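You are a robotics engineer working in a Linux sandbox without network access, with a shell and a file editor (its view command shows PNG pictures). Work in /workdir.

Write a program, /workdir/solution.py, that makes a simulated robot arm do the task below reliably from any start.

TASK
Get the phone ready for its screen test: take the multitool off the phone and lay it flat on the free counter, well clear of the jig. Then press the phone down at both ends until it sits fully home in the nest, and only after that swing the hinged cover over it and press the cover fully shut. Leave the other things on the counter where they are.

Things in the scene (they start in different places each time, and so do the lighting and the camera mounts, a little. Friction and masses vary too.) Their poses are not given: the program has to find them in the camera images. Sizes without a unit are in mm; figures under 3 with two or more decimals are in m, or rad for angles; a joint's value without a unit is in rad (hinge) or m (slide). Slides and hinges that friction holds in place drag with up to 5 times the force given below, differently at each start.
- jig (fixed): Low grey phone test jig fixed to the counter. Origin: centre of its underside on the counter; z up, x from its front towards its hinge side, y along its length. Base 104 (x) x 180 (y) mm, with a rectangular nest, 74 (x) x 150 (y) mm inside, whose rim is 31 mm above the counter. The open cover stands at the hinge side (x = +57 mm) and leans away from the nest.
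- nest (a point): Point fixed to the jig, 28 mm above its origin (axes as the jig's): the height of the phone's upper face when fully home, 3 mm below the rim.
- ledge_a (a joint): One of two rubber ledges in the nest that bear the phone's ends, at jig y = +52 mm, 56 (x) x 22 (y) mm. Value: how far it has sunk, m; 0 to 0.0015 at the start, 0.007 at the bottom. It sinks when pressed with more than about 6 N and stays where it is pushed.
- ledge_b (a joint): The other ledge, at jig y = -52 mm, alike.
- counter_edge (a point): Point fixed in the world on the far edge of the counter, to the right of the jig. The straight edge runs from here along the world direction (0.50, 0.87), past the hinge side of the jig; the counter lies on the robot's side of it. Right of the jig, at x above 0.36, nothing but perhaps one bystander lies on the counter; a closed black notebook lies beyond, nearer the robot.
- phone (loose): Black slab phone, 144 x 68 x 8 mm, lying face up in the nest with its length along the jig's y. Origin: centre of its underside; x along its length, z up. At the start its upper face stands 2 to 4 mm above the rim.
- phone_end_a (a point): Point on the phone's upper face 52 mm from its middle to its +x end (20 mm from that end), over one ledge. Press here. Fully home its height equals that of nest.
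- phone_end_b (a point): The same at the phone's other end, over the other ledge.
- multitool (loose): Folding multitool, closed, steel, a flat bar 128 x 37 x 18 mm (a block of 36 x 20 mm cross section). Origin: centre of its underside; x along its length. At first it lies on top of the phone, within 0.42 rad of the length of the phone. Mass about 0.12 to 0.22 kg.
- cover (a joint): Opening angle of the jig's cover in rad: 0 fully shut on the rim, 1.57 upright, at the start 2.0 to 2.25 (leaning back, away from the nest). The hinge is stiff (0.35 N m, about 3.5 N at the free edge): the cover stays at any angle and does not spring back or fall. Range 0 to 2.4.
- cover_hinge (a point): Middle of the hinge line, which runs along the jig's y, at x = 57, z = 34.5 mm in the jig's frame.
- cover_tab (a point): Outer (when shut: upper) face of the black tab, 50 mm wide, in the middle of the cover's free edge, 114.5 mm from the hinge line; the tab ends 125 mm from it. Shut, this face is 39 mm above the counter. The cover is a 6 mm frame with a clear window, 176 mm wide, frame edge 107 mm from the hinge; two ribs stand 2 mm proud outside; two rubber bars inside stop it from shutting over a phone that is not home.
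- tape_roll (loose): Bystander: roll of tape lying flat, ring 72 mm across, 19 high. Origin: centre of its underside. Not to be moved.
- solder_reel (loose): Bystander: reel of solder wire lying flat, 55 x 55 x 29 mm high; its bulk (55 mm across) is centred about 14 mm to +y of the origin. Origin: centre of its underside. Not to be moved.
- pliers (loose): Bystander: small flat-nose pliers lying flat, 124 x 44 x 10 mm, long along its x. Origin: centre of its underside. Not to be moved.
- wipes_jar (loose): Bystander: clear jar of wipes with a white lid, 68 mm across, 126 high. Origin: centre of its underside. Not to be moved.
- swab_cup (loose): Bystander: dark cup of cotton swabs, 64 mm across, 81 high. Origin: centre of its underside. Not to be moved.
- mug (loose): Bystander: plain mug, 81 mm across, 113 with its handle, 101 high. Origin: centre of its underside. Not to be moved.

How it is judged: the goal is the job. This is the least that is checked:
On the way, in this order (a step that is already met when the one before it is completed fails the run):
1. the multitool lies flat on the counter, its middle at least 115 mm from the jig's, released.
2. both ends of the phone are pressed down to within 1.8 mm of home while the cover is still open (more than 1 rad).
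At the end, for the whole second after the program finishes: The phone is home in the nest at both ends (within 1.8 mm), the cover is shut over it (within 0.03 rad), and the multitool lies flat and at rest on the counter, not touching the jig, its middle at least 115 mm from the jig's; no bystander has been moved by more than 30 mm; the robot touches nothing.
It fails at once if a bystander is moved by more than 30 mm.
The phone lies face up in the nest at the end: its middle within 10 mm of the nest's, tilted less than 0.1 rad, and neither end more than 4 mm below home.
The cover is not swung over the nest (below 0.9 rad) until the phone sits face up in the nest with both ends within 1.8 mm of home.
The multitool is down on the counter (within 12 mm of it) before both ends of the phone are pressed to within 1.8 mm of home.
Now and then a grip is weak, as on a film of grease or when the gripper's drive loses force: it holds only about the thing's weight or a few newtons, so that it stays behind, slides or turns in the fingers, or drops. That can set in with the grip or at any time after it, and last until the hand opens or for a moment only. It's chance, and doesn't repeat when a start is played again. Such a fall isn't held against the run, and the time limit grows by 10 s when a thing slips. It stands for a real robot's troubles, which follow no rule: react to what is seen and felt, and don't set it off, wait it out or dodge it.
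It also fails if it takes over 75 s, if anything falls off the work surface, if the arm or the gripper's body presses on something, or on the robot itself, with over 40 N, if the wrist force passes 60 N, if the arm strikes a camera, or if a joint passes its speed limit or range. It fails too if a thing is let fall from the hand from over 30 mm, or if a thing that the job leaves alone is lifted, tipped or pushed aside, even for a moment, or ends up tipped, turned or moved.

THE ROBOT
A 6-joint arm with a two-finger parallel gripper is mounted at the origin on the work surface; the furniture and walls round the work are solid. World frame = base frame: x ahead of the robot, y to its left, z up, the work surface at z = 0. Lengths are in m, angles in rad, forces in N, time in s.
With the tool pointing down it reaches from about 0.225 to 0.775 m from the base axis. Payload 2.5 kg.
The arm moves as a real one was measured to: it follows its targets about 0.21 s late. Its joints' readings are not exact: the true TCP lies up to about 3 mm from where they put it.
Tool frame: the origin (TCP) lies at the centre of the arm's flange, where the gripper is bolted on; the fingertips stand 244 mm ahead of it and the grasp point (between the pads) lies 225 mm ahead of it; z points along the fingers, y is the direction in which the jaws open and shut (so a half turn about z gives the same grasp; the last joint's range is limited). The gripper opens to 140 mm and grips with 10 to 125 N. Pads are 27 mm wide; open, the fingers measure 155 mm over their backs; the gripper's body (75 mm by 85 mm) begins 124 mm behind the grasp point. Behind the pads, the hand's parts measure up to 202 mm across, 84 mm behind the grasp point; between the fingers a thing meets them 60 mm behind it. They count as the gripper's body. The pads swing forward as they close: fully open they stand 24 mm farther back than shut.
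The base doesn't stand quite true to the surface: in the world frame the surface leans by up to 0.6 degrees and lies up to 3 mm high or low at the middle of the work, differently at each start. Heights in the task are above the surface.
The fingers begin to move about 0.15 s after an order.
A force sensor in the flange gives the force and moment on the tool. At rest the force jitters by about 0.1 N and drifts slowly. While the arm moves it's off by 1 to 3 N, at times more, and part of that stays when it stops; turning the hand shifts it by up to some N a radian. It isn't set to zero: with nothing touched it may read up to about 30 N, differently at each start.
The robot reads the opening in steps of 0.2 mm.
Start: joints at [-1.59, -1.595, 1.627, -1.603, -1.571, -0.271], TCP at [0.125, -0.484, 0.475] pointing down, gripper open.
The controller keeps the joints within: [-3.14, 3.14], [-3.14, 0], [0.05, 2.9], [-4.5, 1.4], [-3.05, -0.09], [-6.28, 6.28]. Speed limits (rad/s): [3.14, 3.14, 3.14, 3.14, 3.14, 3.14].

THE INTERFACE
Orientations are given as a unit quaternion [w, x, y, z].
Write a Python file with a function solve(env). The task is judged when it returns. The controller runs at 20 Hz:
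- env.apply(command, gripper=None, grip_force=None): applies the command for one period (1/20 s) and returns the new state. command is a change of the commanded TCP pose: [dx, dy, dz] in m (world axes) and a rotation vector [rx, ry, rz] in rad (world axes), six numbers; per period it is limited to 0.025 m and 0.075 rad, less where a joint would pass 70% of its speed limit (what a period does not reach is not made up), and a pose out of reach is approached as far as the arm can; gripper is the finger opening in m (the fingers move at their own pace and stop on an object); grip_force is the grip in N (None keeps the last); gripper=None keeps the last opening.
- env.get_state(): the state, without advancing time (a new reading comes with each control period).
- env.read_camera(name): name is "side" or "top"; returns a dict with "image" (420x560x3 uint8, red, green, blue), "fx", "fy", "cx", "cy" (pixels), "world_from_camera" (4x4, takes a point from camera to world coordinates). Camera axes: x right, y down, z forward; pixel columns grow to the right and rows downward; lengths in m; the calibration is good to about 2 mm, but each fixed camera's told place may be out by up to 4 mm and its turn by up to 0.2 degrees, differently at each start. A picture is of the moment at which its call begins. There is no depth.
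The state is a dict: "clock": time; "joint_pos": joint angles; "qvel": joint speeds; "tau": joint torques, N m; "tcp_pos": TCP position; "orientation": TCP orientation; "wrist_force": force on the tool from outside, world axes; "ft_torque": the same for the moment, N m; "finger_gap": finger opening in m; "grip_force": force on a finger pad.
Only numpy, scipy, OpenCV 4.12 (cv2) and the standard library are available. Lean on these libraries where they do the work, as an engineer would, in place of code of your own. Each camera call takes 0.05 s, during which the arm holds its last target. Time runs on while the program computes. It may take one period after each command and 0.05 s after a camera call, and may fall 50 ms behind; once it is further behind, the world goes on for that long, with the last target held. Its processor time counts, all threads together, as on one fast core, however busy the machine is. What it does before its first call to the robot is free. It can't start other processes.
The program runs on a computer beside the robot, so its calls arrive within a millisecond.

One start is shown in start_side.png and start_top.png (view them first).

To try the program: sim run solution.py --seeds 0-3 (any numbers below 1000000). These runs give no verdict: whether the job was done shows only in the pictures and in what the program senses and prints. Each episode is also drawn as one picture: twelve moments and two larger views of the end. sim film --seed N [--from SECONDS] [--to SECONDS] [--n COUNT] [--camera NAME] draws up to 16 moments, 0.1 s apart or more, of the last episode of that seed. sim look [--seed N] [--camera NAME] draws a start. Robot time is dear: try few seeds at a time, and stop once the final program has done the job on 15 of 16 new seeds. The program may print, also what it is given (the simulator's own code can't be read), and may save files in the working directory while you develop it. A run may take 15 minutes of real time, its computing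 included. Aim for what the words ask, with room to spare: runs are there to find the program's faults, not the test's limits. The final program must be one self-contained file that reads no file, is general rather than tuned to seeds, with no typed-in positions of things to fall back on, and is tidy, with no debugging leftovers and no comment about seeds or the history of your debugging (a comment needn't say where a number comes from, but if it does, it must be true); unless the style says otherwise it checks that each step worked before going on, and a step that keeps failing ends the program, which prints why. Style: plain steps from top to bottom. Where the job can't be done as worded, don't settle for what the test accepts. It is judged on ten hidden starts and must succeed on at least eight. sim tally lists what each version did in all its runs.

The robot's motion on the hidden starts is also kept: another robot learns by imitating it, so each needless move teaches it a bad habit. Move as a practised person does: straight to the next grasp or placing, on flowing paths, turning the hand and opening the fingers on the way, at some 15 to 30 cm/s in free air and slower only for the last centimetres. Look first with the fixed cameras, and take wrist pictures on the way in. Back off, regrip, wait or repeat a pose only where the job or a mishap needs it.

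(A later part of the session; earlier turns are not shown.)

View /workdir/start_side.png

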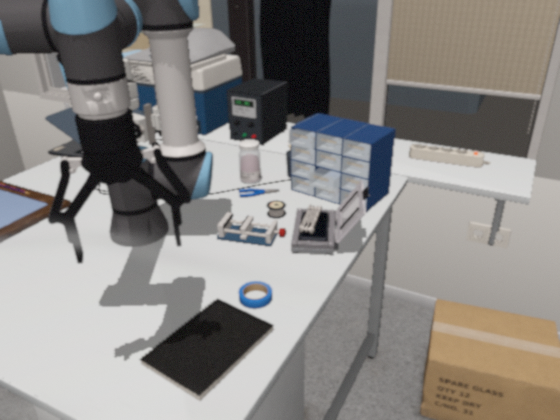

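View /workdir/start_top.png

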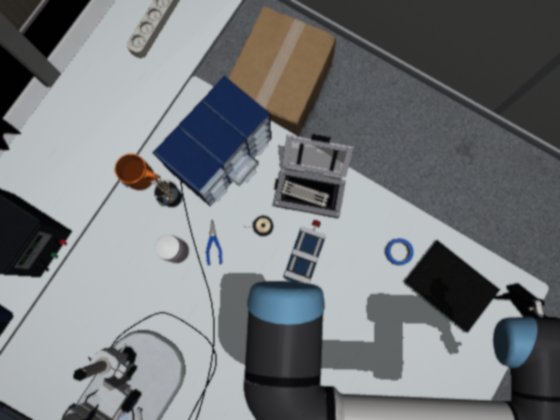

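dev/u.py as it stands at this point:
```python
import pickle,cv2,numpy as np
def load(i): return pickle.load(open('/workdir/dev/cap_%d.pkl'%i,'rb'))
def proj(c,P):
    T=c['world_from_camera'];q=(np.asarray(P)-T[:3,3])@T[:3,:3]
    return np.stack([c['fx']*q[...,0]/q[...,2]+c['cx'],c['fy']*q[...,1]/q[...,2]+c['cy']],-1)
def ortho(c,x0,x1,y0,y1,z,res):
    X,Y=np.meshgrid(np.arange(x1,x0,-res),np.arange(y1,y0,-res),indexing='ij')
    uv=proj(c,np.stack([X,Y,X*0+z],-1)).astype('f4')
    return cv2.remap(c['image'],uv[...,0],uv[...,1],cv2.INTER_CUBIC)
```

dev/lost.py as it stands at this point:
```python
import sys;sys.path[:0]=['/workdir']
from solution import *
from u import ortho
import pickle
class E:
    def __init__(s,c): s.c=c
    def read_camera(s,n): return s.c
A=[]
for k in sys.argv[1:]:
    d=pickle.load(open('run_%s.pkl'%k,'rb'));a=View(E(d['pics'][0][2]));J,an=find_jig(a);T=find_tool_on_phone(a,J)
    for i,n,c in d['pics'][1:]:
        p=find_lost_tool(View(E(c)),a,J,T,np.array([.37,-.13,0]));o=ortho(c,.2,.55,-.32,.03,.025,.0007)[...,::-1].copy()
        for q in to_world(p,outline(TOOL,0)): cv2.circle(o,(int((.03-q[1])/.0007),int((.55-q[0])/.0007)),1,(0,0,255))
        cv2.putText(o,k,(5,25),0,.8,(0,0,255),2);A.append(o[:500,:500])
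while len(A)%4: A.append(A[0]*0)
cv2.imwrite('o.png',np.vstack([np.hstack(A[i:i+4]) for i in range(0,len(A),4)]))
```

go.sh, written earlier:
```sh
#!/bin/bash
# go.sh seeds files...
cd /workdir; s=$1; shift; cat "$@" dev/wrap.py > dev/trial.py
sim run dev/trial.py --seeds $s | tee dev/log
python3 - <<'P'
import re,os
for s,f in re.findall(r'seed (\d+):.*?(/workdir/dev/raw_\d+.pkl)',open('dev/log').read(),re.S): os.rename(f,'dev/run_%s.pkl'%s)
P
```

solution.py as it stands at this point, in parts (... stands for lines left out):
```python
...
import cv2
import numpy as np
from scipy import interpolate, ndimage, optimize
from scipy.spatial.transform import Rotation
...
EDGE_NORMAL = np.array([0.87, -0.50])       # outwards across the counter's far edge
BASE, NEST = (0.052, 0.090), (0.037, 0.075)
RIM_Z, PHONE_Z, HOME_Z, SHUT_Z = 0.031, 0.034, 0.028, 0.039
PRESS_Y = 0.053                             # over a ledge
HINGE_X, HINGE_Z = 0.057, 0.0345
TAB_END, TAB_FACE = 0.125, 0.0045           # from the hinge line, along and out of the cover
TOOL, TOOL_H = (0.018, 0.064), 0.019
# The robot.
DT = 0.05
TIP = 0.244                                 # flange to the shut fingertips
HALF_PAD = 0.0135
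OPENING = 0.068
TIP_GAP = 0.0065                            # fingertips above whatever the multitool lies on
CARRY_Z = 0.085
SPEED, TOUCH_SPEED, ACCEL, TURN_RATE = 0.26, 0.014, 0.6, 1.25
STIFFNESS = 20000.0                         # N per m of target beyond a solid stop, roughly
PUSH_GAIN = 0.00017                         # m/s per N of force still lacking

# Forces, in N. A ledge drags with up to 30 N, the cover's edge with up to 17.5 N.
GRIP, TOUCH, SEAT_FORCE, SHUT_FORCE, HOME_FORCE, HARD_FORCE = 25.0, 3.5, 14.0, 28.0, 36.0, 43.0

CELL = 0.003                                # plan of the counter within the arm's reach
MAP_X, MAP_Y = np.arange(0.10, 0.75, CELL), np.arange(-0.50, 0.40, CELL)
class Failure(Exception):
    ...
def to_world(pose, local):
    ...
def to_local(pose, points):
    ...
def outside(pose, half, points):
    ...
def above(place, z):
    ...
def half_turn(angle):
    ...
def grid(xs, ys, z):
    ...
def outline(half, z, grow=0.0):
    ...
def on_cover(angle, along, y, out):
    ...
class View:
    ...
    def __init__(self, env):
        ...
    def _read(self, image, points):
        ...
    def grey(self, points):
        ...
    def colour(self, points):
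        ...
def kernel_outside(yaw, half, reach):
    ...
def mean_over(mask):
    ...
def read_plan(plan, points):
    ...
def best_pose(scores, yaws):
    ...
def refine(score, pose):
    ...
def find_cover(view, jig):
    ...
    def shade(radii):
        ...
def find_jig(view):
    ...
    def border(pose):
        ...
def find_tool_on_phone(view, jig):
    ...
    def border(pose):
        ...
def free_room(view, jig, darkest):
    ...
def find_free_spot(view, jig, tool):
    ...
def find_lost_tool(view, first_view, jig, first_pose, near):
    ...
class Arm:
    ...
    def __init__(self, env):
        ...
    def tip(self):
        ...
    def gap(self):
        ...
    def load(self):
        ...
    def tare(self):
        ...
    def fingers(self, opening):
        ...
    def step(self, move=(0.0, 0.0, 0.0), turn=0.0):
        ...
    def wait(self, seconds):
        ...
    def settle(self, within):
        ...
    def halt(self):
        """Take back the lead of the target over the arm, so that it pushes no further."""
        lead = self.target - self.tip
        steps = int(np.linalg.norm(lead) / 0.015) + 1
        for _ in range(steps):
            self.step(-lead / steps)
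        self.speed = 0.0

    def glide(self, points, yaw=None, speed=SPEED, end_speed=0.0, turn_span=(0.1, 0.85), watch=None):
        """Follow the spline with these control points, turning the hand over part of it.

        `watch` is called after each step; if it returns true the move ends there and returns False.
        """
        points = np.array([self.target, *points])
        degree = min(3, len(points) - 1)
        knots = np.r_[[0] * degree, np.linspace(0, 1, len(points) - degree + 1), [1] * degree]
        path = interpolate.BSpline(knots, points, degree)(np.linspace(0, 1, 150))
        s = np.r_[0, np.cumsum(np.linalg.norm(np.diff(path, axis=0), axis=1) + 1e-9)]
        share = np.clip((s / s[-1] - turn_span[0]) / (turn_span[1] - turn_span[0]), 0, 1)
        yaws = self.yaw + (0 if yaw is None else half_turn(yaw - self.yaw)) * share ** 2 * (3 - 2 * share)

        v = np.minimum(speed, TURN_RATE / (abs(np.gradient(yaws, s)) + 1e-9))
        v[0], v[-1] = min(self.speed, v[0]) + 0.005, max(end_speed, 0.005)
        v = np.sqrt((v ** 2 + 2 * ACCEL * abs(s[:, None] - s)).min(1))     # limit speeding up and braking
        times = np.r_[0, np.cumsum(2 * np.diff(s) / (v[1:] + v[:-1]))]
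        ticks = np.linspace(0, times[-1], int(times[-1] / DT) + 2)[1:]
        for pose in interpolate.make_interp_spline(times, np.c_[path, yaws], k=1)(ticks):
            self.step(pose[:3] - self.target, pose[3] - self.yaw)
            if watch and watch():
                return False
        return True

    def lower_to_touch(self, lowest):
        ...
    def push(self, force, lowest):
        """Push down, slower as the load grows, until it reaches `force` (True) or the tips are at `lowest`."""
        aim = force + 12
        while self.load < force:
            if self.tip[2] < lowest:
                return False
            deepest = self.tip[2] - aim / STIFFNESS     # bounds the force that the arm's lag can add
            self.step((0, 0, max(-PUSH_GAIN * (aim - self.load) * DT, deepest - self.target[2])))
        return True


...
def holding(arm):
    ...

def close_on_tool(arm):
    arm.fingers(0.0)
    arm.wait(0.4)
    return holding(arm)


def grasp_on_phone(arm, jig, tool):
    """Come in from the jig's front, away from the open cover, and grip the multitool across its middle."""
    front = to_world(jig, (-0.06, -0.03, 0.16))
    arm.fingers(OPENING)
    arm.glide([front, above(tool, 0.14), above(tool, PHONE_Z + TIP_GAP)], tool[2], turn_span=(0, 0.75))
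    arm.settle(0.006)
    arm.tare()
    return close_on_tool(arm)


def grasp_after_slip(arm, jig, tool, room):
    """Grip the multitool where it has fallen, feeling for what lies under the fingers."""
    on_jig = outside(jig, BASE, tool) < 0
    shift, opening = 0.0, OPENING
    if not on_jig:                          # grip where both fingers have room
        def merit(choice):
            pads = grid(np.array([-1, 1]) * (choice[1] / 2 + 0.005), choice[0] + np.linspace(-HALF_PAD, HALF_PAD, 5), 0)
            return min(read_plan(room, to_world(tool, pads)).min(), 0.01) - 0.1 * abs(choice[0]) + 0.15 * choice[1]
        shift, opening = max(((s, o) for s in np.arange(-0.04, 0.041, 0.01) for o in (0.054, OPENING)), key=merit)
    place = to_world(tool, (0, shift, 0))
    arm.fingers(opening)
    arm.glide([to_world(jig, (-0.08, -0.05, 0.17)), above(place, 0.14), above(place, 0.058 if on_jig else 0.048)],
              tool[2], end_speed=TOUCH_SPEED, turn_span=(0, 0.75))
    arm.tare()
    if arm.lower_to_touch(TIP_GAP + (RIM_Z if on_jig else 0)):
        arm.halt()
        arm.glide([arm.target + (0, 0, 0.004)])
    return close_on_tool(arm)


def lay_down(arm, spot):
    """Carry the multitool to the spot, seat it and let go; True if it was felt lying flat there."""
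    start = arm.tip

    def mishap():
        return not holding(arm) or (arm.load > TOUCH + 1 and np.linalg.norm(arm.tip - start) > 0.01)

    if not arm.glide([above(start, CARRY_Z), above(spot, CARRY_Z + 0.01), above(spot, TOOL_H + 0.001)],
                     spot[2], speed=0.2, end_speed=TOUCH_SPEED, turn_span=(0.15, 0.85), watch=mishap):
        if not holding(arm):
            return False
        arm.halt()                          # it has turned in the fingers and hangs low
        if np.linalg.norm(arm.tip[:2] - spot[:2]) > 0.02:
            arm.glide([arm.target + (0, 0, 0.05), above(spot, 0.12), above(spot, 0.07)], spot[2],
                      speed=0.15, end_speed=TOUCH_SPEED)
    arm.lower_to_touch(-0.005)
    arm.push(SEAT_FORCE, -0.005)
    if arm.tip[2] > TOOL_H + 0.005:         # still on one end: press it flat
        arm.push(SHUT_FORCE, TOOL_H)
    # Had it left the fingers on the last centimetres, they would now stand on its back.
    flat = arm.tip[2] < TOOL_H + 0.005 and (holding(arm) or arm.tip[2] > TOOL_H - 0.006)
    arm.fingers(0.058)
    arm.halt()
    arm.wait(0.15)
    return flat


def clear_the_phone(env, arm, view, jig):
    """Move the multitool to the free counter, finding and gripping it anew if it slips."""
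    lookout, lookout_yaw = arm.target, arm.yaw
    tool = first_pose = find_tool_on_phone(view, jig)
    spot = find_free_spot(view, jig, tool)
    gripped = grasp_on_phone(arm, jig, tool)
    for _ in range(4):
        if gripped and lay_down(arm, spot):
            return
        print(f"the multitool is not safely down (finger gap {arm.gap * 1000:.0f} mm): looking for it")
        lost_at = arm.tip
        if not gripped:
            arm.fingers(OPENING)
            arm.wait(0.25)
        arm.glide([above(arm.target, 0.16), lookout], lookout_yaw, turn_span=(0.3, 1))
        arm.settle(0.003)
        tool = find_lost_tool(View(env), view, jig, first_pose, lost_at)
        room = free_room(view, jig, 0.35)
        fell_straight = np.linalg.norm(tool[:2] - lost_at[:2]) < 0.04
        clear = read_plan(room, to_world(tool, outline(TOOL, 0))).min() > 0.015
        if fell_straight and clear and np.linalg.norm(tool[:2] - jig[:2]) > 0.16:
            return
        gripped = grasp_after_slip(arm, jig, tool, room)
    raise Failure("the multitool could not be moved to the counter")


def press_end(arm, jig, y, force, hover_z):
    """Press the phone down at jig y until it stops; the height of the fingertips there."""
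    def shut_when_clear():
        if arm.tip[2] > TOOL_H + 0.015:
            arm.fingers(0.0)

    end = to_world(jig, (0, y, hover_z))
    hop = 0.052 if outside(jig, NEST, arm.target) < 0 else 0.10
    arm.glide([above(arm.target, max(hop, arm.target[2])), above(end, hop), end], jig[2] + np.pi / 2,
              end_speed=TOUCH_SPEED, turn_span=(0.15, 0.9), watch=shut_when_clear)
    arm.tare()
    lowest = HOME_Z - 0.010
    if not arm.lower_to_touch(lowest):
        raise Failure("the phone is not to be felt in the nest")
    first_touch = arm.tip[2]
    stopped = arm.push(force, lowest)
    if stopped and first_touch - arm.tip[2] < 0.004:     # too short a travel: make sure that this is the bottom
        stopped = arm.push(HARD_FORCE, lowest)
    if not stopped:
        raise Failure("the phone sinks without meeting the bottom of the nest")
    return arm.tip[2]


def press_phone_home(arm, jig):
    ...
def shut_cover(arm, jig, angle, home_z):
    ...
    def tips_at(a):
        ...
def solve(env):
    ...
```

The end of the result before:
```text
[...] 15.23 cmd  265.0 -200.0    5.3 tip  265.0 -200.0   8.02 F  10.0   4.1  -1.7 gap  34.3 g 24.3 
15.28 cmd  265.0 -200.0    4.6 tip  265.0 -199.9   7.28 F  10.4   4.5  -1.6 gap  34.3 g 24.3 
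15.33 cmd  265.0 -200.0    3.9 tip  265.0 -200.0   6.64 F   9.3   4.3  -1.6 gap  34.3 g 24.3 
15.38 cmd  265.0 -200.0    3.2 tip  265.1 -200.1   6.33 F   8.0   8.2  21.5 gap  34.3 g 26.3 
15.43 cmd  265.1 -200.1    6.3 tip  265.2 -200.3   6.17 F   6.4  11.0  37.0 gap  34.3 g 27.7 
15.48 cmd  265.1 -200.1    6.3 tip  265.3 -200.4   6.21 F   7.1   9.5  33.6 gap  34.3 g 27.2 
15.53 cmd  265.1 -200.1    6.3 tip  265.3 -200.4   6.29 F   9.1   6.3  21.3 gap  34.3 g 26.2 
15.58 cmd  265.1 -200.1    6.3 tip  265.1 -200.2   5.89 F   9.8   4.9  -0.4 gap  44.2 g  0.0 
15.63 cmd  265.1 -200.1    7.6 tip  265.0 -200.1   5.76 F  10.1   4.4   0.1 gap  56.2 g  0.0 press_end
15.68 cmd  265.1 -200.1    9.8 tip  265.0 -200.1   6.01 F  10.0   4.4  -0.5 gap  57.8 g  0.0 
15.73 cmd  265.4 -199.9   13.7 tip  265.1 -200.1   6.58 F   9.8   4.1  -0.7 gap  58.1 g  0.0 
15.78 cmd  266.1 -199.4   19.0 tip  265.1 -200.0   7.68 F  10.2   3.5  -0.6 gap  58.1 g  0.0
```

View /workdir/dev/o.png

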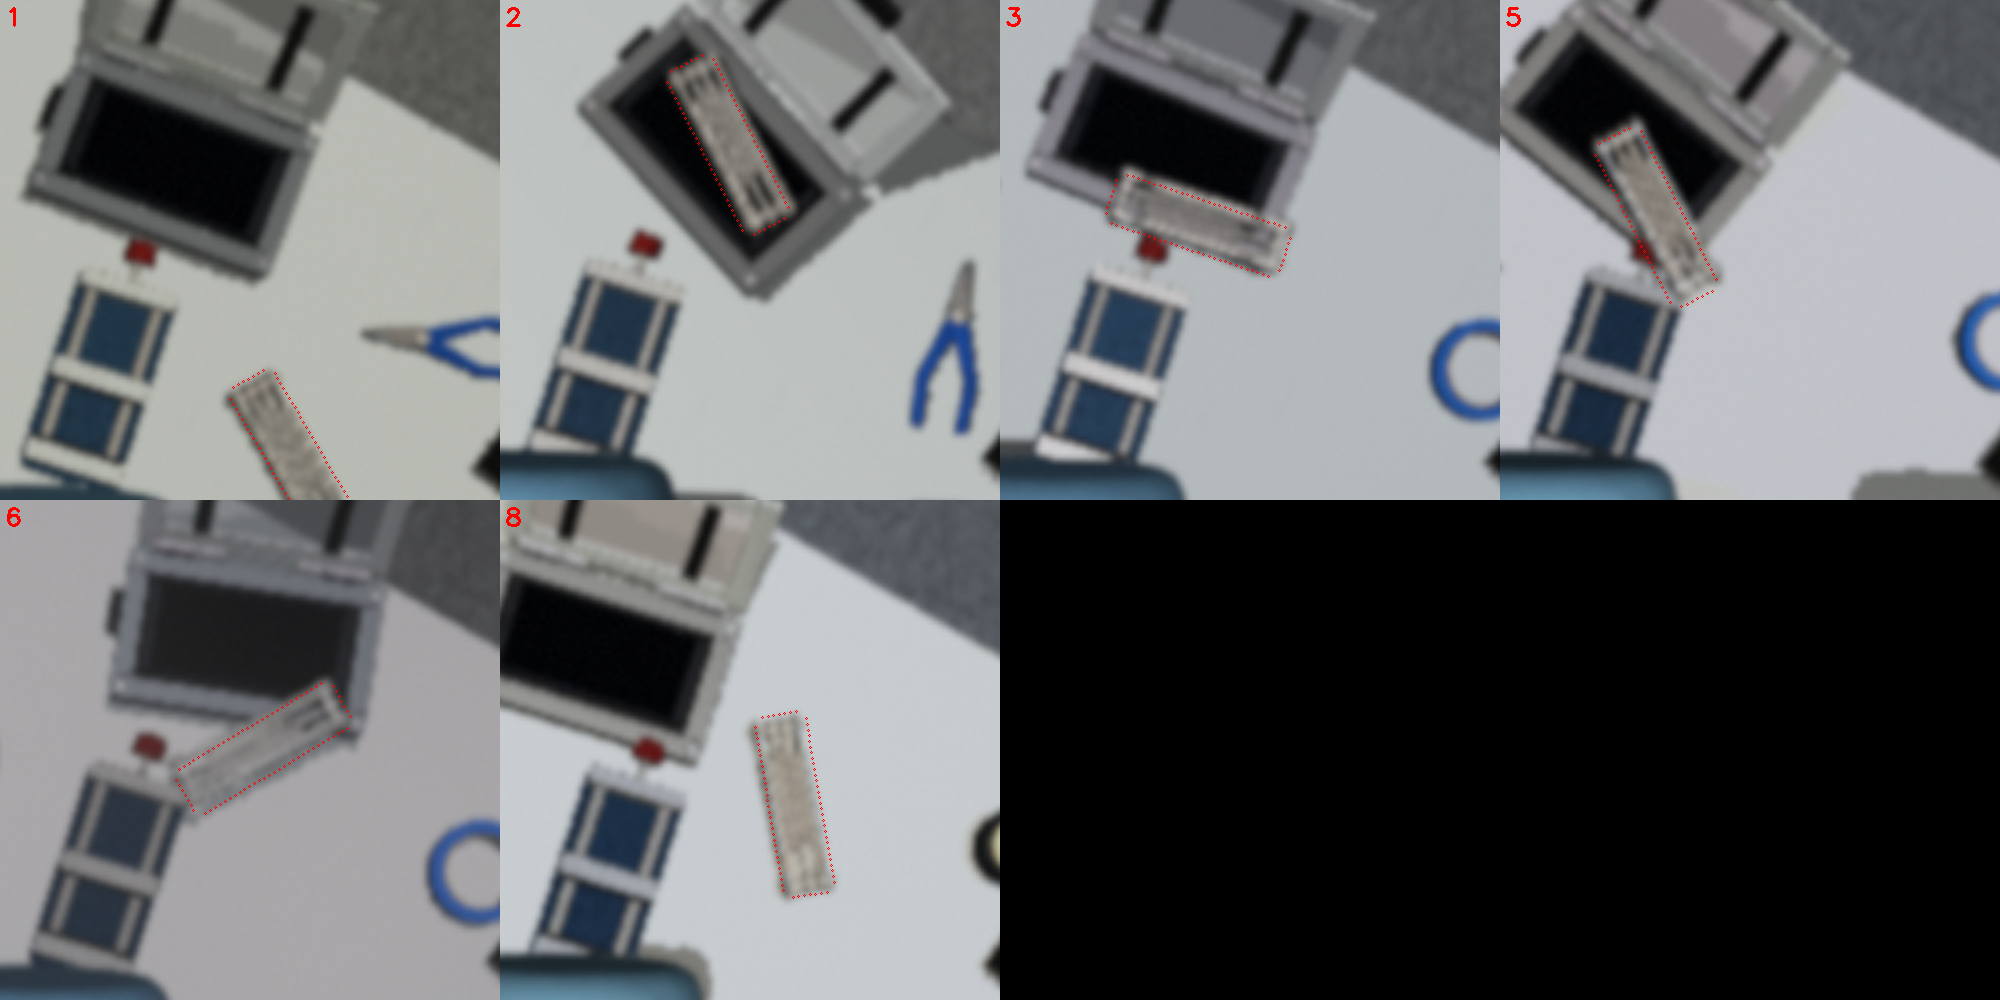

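```bash
cd /workdir; python3 - <<'E'
import pickle,numpy as np
np.set_printoptions(precision=2,suppress=True,linewidth=200)
d=pickle.load(open('dev/run_5.pkl','rb'));p0=d['s0']['tcp_pos']-[0,0,.244];prev=np.zeros(6)
for c,k,s in d['log']:
    if 14.9<s['clock']<16.9: print('%.2f'%s['clock'],(p0+c[:3])*1e3,(s['tcp_pos']-[0,0,.244])*1e3,'dyaw %.3f'%(c-prev)[5],s['qvel'],s['joint_pos'],(s['wrist_force']-d['s0']['wrist_force']))
    prev=c
E
```

```text
14.94 [ 280.  -173.    -1.7] [ 280.   -173.03    1.17] dyaw 0.000 [ 0.    0.03  0.02 -0.06 -0.   -0.  ] [-0.97 -1.86  2.47 -2.18 -1.57  5.53] [-3.03 -2.59  1.83]
14.99 [ 280.  -173.    -2.4] [ 280.02 -173.04    0.51] dyaw 0.000 [ 0.    0.03  0.02 -0.06  0.   -0.  ] [-0.97 -1.86  2.47 -2.19 -1.57  5.53] [-2.28 -1.9   2.73]
15.04 [ 280.  -173.    -3.1] [ 280.08 -173.08   -0.04] dyaw 0.000 [ 0.    0.02  0.01 -0.07 -0.    0.  ] [-0.97 -1.85  2.47 -2.19 -1.57  5.53] [-3.44  0.42 15.19]
15.09 [ 280.08 -173.08   -0.04] [ 280.18 -173.24   -0.37] dyaw 0.000 [ 0.    0.02  0.01 -0.05  0.    0.  ] [-0.97 -1.85  2.47 -2.19 -1.57  5.53] [-4.64  2.22 24.2 ]
15.14 [ 280.08 -173.08   -0.04] [ 280.26 -173.33   -0.36] dyaw 0.000 [-0.  0. -0. -0. -0.  0.] [-0.97 -1.85  2.47 -2.19 -1.57  5.53] [-5.96  2.03 28.53]
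15.19 [ 280.08 -173.08   -0.04] [ 280.26 -173.31   -0.31] dyaw 0.000 [-0.   -0.   -0.    0.01  0.    0.  ] [-0.97 -1.85  2.47 -2.19 -1.57  5.53] [-2.71 -2.05 13.36]
15.24 [ 280.08 -173.08   -0.04] [ 280.09 -173.12   -0.6 ] dyaw 0.000 [-0.   -0.    0.    0.03 -0.    0.  ] [-0.97 -1.85  2.47 -2.19 -1.57  5.53] [-2.76 -2.37  0.19]
15.29 [ 280.09 -173.07    1.27] [ 280.05 -173.03   -0.57] dyaw 0.000 [-0.   -0.01 -0.01  0.02 -0.    0.  ] [-0.97 -1.85  2.47 -2.19 -1.57  5.53] [-2.47 -2.85  0.33]
15.34 [ 280.13 -173.05    3.32] [ 280.06 -173.05   -0.31] dyaw 0.000 [-0.   -0.02 -0.01  0.03  0.    0.  ] [-0.97 -1.85  2.47 -2.19 -1.57  5.53] [-1.72 -2.66 -0.25]
15.39 [ 280.32 -172.95    7.01] [ 280.05 -173.06    0.19] dyaw 0.000 [ 0.   -0.03 -0.03  0.07  0.    0.  ] [-0.97 -1.85  2.47 -2.19 -1.57  5.53] [-1.9  -2.91 -0.67]
15.44 [ 280.81 -172.69   12.1 ] [ 280.09 -173.04    1.31] dyaw 0.000 [ 0.   -0.06 -0.05  0.12 -0.    0.  ] [-0.97 -1.86  2.47 -2.18 -1.57  5.53] [-2.1  -2.69 -0.78]
15.49 [ 281.83 -172.15   18.53] [ 280.18 -173.      3.14] dyaw 0.000 [ 0.01 -0.09 -0.09  0.18  0.    0.01] [-0.97 -1.86  2.47 -2.18 -1.57  5.53] [-2.59 -2.94 -0.87]
15.54 [ 283.72 -171.15   26.17] [ 280.44 -172.94    6.  ] dyaw 0.000 [ 0.03 -0.12 -0.13  0.26 -0.    0.03] [-0.97 -1.87  2.46 -2.16 -1.57  5.53] [-2.46 -2.83 -1.21]
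15.59 [ 286.87 -169.48   34.79] [ 280.98 -172.7     9.93] dyaw -0.000 [ 0.05 -0.15 -0.18  0.34  0.    0.05] [-0.97 -1.87  2.45 -2.15 -1.57  5.53] [-2.58 -3.05 -1.29]
15.64 [ 291.69 -166.92   44.03] [ 282.   -172.25   15.05] dyaw -0.008 [ 0.1  -0.16 -0.24  0.41 -0.    0.1 ] [-0.97 -1.88  2.44 -2.13 -1.57  5.54] [-2.39 -3.49 -1.08]
15.69 [ 298.52 -163.3    53.32] [ 283.76 -171.49   21.25] dyaw -0.021 [ 0.16 -0.16 -0.3   0.46 -0.    0.19] [-0.96 -1.89  2.43 -2.11 -1.57  5.55] [-2.26 -3.46 -1.33]
15.74 [ 306.89 -158.86   61.54] [ 286.55 -170.2    28.38] dyaw -0.033 [ 0.24 -0.12 -0.37  0.48 -0.    0.36] [-0.95 -1.9   2.41 -2.09 -1.57  5.56] [-3.04 -3.17 -1.28]
15.79 [ 316.26 -153.89   68.26] [ 290.57 -168.27   36.16] dyaw -0.042 [ 0.33 -0.07 -0.42  0.48 -0.    0.58] [-0.94 -1.9   2.39 -2.06 -1.57  5.58] [-2.86 -3.42 -1.01]
15.84 [ 326.32 -148.55   73.52] [ 295.9  -165.62   44.09] dyaw -0.048 [ 0.42  0.01 -0.45  0.44 -0.    0.82] [-0.92 -1.9   2.37 -2.04 -1.57  5.62] [-2.4  -3.92 -0.6 ]
15.89 [ 336.87 -142.96   77.39] [ 302.5  -162.27   51.75] dyaw -0.052 [ 0.5   0.08 -0.47  0.38 -0.    1.04] [-0.89 -1.9   2.35 -2.02 -1.57  5.67] [-3.26 -3.72 -0.22]
15.94 [ 347.73 -137.2    79.93] [ 310.16 -158.31   58.74] dyaw -0.053 [ 0.56  0.16 -0.47  0.3   0.    1.24] [-0.87 -1.89  2.32 -2.   -1.57  5.72] [-3.1  -3.06 -0.05]
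15.99 [ 358.76 -131.35   81.17] [ 318.72 -153.87   64.86] dyaw -0.052 [ 0.6   0.23 -0.46  0.22 -0.    1.39] [-0.84 -1.88  2.3  -1.99 -1.57  5.79] [-3.03 -3.31  0.01]
16.04 [ 369.85 -125.47   81.1 ] [ 328.04 -149.02   69.92] dyaw -0.049 [ 0.62  0.3  -0.44  0.14 -0.    1.5 ] [-0.81 -1.87  2.28 -1.98 -1.57  5.86] [-2.72 -2.54  0.25]
16.09 [ 380.86 -119.63   79.62] [ 337.89 -143.84   73.78] dyaw -0.043 [ 0.63  0.36 -0.42  0.06  0.    1.55] [-0.78 -1.85  2.26 -1.97 -1.57  5.94] [-2.15 -2.54  1.46]
16.14 [ 391.47 -114.     76.61] [ 348.15 -138.47   76.42] dyaw -0.034 [ 0.63  0.4  -0.39 -0.01  0.    1.54] [-0.74 -1.84  2.24 -1.97 -1.57  6.02] [-2.14 -2.33  1.04]
16.19 [ 400.57 -109.18   72.32] [ 358.11 -133.55   77.75] dyaw -0.022 [ 0.51  0.41 -0.32 -0.08  0.03  1.34] [-0.72 -1.82  2.22 -1.97 -1.57  6.09] [-1.32 -1.23  0.12]
16.24 [ 407.83 -105.33   67.05] [ 366.64 -130.28   77.65] dyaw -0.011 [ 0.34  0.38 -0.23 -0.14  0.07  1.02] [-0.69 -1.8   2.2  -1.98 -1.57  6.15] [-0.48 -1.52 -0.05]
16.29 [ 413.12 -102.52   61.22] [ 373.34 -129.04   76.11] dyaw -0.002 [ 0.2   0.35 -0.14 -0.2   0.09  0.72] [-0.68 -1.78  2.19 -1.99 -1.56  6.19] [-0.65 -1.18  0.57]
16.34 [ 416.49 -100.73   55.41] [ 378.66 -129.     73.38] dyaw -0.000 [ 0.12  0.33 -0.07 -0.25  0.09  0.49] [-0.67 -1.76  2.19 -2.   -1.56  6.22] [-1.71 -1.73  0.8 ]
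16.39 [418.29 -99.78  50.23] [ 382.97 -129.44   69.62] dyaw 0.000 [ 0.08  0.31 -0.01 -0.29  0.08  0.33] [-0.67 -1.74  2.19 -2.01 -1.55  6.24] [-1.11 -1.78  0.84]
16.44 [419.05 -99.37  46.16] [ 386.41 -129.98   65.18] dyaw 0.000 [ 0.06  0.28  0.04 -0.31  0.07  0.21] [-0.66 -1.73  2.19 -2.03 -1.55  6.26] [-1.2  -1.76  0.41]
16.49 [419.27 -99.26  43.41] [ 389.06 -130.4    60.44] dyaw 0.000 [ 0.04  0.25  0.07 -0.31  0.05  0.14] [-0.66 -1.72  2.19 -2.05 -1.55  6.27] [-1.34 -1.46  0.35]
16.54 [419.3  -99.24  42.  ] [ 391.   -130.68   55.86] dyaw 0.000 [ 0.03  0.2   0.08 -0.28  0.04  0.09] [-0.66 -1.71  2.19 -2.06 -1.55  6.27] [-0.96 -1.61 -0.08]
16.59 [419.3  -99.24  41.3 ] [ 392.35 -130.89   51.85] dyaw 0.000 [ 0.02  0.16  0.08 -0.23  0.03  0.06] [-0.66 -1.7   2.2  -2.07 -1.54  6.28] [-1.26 -1.21 -0.66]
16.64 [419.3  -99.24  40.6 ] [ 393.27 -130.97   48.57] dyaw 0.000 [ 0.01  0.12  0.07 -0.18  0.02  0.  ] [-0.66 -1.69  2.2  -2.08 -1.54  6.28] [-1.71 -1.33  0.8 ]
16.69 [419.3  -99.24  39.9 ] [ 393.91 -131.02   46.11] dyaw 0.000 [ 0.01  0.09  0.06 -0.14  0.01  0.  ] [-0.66 -1.68  2.21 -2.09 -1.54  6.28] [-1.63 -1.52  0.03]
16.74 [419.3  -99.24  39.2 ] [ 394.27 -131.03   44.12] dyaw 0.000 [ 0.01  0.06  0.04 -0.11  0.01  0.  ] [-0.66 -1.68  2.21 -2.1  -1.54  6.28] [-1.58 -1.61  0.43]
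16.79 [419.3  -99.24  38.5 ] [ 394.51 -131.06   42.63] dyaw 0.000 [ 0.01  0.05  0.04 -0.09  0.   -0.  ] [-0.66 -1.68  2.21 -2.1  -1.54  6.28] [-1.87 -2.03  1.13]
16.84 [419.3  -99.24  37.8 ] [ 394.66 -131.01   41.46] dyaw 0.000 [ 0.    0.04  0.03 -0.07  0.    0.  ] [-0.66 -1.68  2.21 -2.11 -1.54  6.28] [-2.17 -1.6   0.86]
16.89 [419.3  -99.24  37.1 ] [ 394.75 -131.06   40.41] dyaw 0.000 [ 0.    0.03  0.03 -0.06  0.   -0.  ] [-0.66 -1.67  2.21 -2.11 -1.54  6.28] [-1.95 -1.81  0.45]
```

```bash
cd /workdir; python3 - <<'E'
s=open('solution.py').read()
def rep(a,b):
    global s
    assert s.count(a)==1,a
    s=s.replace(a,b)
def between(a,b,new):
    global s
    i=s.index(a);j=s.index(b,i);s=s[:i]+new+s[j:]
rep("0.26, 0.014, 0.6, 1.25","0.26, 0.009, 0.6, 1.25")
rep("STIFFNESS = 20000.0 ","STIFFNESS = 27000.0 ")
rep("""        yaws = self.yaw + (0 if yaw is None else half_turn(yaw - self.yaw)) * share ** 2 * (3 - 2 * share)
""","""        yaws = self.yaw + (0 if yaw is None else self.turn_to(yaw)) * share ** 2 * (3 - 2 * share)
""")
rep("""    def glide(self""",'''    def turn_to(self, yaw):
        """The shortest turn that sets the jaws along `yaw` and keeps the last joint well within its range."""
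        turn = half_turn(yaw - self.yaw)
        wound = self.state["joint_pos"][5] - turn
        return turn + np.pi * np.sign(wound) * (abs(wound) > 4.7)

    def glide(self''')
between("        aim = force + 12","# -----",'''        self.step((0, 0, max(0.0, self.tip[2] - force / STIFFNESS - self.target[2])))   # shed any excess lead
        while self.load < force:
            if self.tip[2] < lowest:
                return False
            self.step((0, 0, -PUSH_GAIN * (force + 12 - self.load) * DT))
        return True


''')
between("def grasp_after_slip","def lay_down",'''def underside_z(jig, tool, along):
    """The height of the fallen multitool's underside, `along` its length: on the jig, leaning on it, or flat."""
    stations = np.linspace(-TOOL[1], TOOL[1], 33)
    propped = stations[outside(jig, BASE, to_world(tool, grid([0.0], stations, 0)[0])) < -0.002]
    if propped.size == 0:
        return 0.0
    if propped.min() <= 0 <= propped.max():
        return RIM_Z
    edge = propped[abs(propped).argmin()]
    return RIM_Z * (TOOL[1] + along * np.sign(edge)) / (TOOL[1] + abs(edge))


def grasp_after_slip(arm, jig, tool, room, missed):
    """Grip the fallen multitool where both fingers have room, feeling for what lies under them.

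    `missed` collects the places at which the fingers have closed in vain.
    """
    on_jig = outside(jig, BASE, tool) < 0

    def finger_room(along, opening):
        pads = grid(np.array([-1, 1]) * (opening / 2 + 0.004), along + np.linspace(-HALF_PAD, HALF_PAD, 5), 0)
        return 0.0 if on_jig else read_plan(room, to_world(tool, pads)).min()

    def merit(grip):
        along, opening = grip
        tried = any(np.linalg.norm(to_world(tool, (0, along, 0)) - place) < 0.015 for place in missed)
        return min(finger_room(*grip), 0.012) - 0.12 * abs(along) + 0.3 * opening - tried

    along, opening = max(((s, o) for s in np.linspace(-0.04, 0.04, 9) for o in (0.058, OPENING)), key=merit)
    place = to_world(tool, (0, along, 0))
    floor_z = underside_z(jig, tool, along)
    hover_z = max(floor_z + TOOL_H + 0.009, 0.05 if finger_room(along, opening) < 0.02 else 0)
    arm.fingers(opening)
    arm.glide([to_world(jig, (-0.08, -0.05, 0.17)), above(place, 0.14), above(place, hover_z)], tool[2],
              end_speed=TOUCH_SPEED, turn_span=(0, 0.75))
    arm.tare()
    if arm.lower_to_touch(floor_z + TIP_GAP):
        arm.halt()
        arm.glide([arm.target + (0, 0, 0.004)])
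    if not close_on_tool(arm):
        missed.append(place)


''')
rep('''    arm.wait(0.4)
    return holding(arm)
''','''    arm.wait(0.4)
    return holding(arm)
''')
rep("""    arm.tare()
    return close_on_tool(arm)
""","""    arm.tare()
    close_on_tool(arm)
""")
between("    gripped = grasp_on_phone","def press_end",'''    grasp_on_phone(arm, jig, tool)
    missed = []
    for tries_left in (3, 2, 1, 0):
        if not holding(arm):
            arm.fingers(OPENING)
            arm.wait(0.25)
        elif lay_down(arm, spot):
            return

        print("the multitool has slipped or was missed: looking for it")
        lost_at = arm.tip
        arm.glide([above(arm.target, 0.16), lookout], lookout_yaw, turn_span=(0.3, 1))
        arm.settle(0.003)
        tool = find_lost_tool(View(env), view, jig, first_pose, lost_at)
        room = free_room(view, jig, 0.35)
        fell_straight = np.linalg.norm(tool[:2] - lost_at[:2]) < 0.04
        clear = read_plan(room, to_world(tool, outline(TOOL, 0))).min() > 0.02
        if fell_straight and clear and np.linalg.norm(tool[:2] - jig[:2]) > 0.16:
            return                          # it has landed flat on free counter, well clear of the jig
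        if tries_left:
            grasp_after_slip(arm, jig, tool, room, missed)
    raise Failure("the multitool could not be moved to the counter in four tries")


''')
open('solution.py','w').write(s)
E
cd dev; python3 - <<'E'
from u import *
d=load(8);a=d['top']['image'][100:230,180:360];b=d['side']['image'][110:240,240:420]
cv2.imwrite('o.png',cv2.resize(np.hstack([a,b])[...,::-1],None,fx=5,fy=5,interpolation=cv2.INTER_CUBIC))
E
cd ..; sim film --seed 8 --from 20.5 --to 24 --n 6 --camera side
```

View /workdir/dev/o.png

```text
picture: /workdir/pics/part_1_8.png
```

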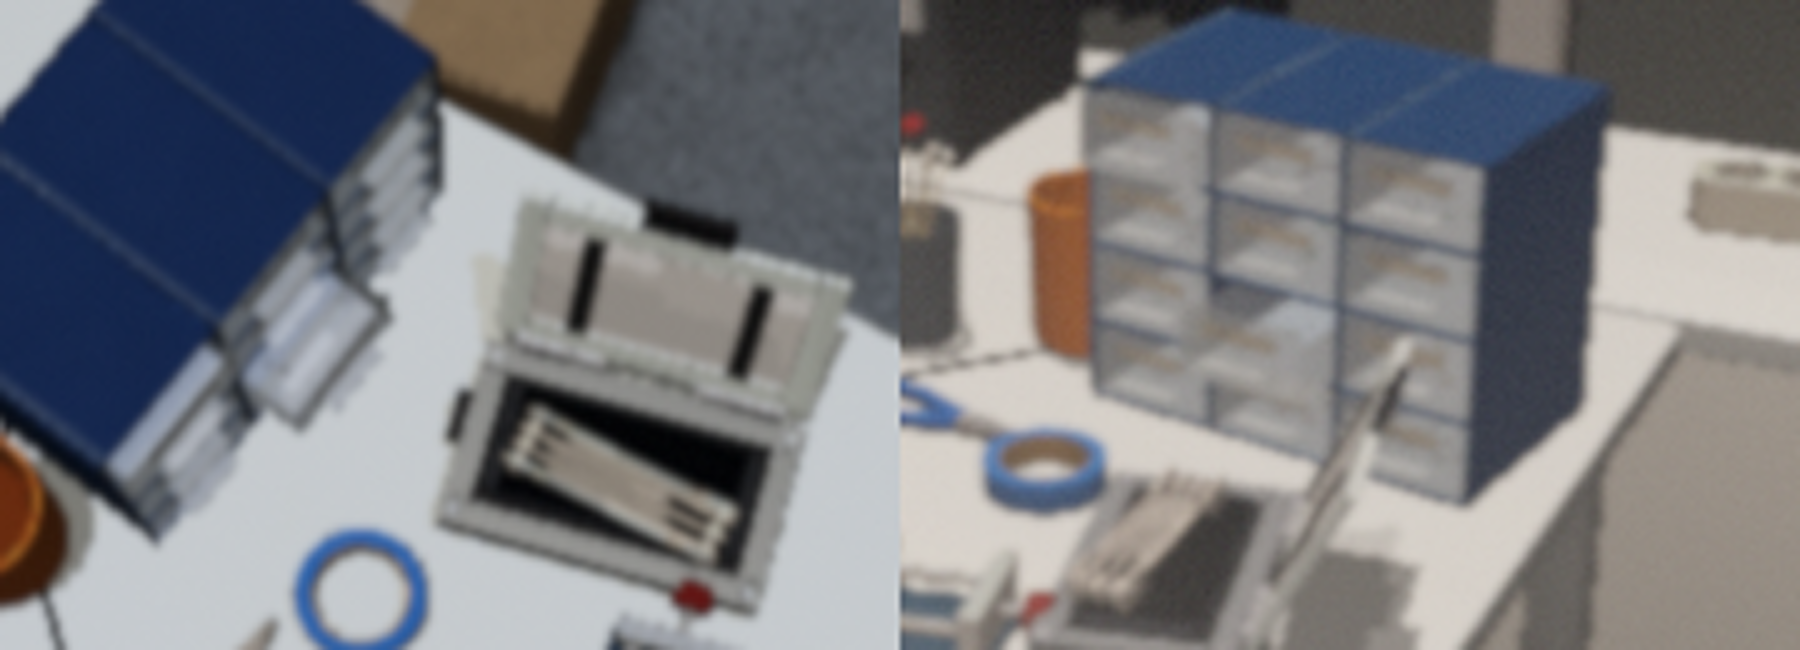

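```bash
cd /workdir; python3 - <<'E'
s=open('solution.py').read()
def rep(a,b):
    global s
    assert s.count(a)==1,a
    s=s.replace(a,b)
rep("""        if not holding(arm):
            arm.fingers(OPENING)""","""        gripped = holding(arm)
        if not gripped:
            arm.fingers(OPENING)""")
rep("fell_straight = np.linalg","fell_straight = gripped and np.linalg")
rep('''    arm.wait(0.4)
    return holding(arm)
''','''    arm.wait(0.4)
''')
rep("""    if not close_on_tool(arm):
""","""    close_on_tool(arm)
    if not holding(arm):
""")
open('solution.py','w').write(s)
E
for p in "5 14" "6 14" "7 13" "9 16"; do set -- $p; echo "DROP=$2" > dev/d.py; dev/go.sh $1 solution.py dev/d.py | grep -v -e raw_ -e find_jig -e '1 run'; done; cd dev; python3 lost.py 5 6 7 9
```

View /workdir/dev/o.png

```text
seed 5: ran (32.12 s, 0.42 s of it while the program computed)
  peaks (forces smoothed over 0.04 s; joint_speed as a share of its limit): {'wrist_N': 45.47, 'joint_speed': 0.56}
  printed:
    0.0 find_tool_on_phone [ 0.4595 -0.0342 -0.8913]
    0.0 find_free_spot [ 0.28   -0.173  -1.7913]
    3.7 grasp_on_phone None
    4.7 lay_down False
    the multitool has slipped or was missed: looking for it
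    7.1 find_lost_tool [ 0.3979 -0.0791  2.04  ]
    13.0 grasp_after_slip None
    18.3 lay_down True
    22.1 press_end 0.026030298710135957
    25.0 press_end 0.02648654492413005
    30.2 shut_cover None
    done: multitool on the counter, phone home, cover shut
seed 5 drawn, picture: /workdir/pics/film_22_5.png
seed 6: ran (30.36 s, 0.41 s of it while the program computed)
  peaks (forces smoothed over 0.04 s; joint_speed as a share of its limit): {'wrist_N': 45.26, 'joint_speed': 0.51}
  printed:
    0.0 find_tool_on_phone [ 0.4528 -0.1294  0.196 ]
    0.0 find_free_spot [ 0.271 -0.179  1.096]
    3.4 grasp_on_phone None
    4.4 lay_down False
    the multitool has slipped or was missed: looking for it
    6.5 find_lost_tool [ 0.3729 -0.1545  0.6   ]
    13.5 grasp_after_slip None
    17.0 lay_down True
    20.5 press_end 0.0297550206355377
    23.5 press_end 0.02957483178433218
    28.4 shut_cover None
    done: multitool on the counter, phone home, cover shut
seed 6 drawn, picture: /workdir/pics/film_23_6.png
seed 7: stopped at 12.51 s: the force at the wrist passed 60 N (12.51 s, 0.39 s of it while the program computed)
  peaks (forces smoothed over 0.04 s; joint_speed as a share of its limit): {'wrist_N': 61.37, 'joint_speed': 0.57}
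  printed:
    0.0 find_tool_on_phone [ 0.4401 -0.0669 -0.7597]
    0.0 find_free_spot [ 0.277  -0.185  -1.5097]
    3.5 grasp_on_phone None
    4.5 lay_down False
    the multitool has slipped or was missed: looking for it
    6.9 find_lost_tool [ 0.3699 -0.1092  1.92  ]
seed 7 drawn, picture: /workdir/pics/film_24_7.png
seed 9: ran (29.74 s, 0.39 s of it while the program computed)
  peaks (forces smoothed over 0.04 s; joint_speed as a share of its limit): {'wrist_N': 47.36, 'joint_speed': 0.53}
  printed:
    0.0 find_tool_on_phone [ 0.4662 -0.0588 -0.9747]
    0.0 find_free_spot [ 0.289  -0.176  -1.5747]
    3.6 grasp_on_phone None
    4.7 lay_down False
    the multitool has slipped or was missed: looking for it
    7.1 find_lost_tool [ 0.3122 -0.1762  1.74  ]
    12.8 grasp_after_slip None
    15.7 lay_down True
    19.5 press_end 0.027876677084541723
    22.7 press_end 0.02646523506084869
    27.8 shut_cover None
    done: multitool on the counter, phone home, cover shut
seed 9 drawn, picture: /workdir/pics/film_25_9.png
```

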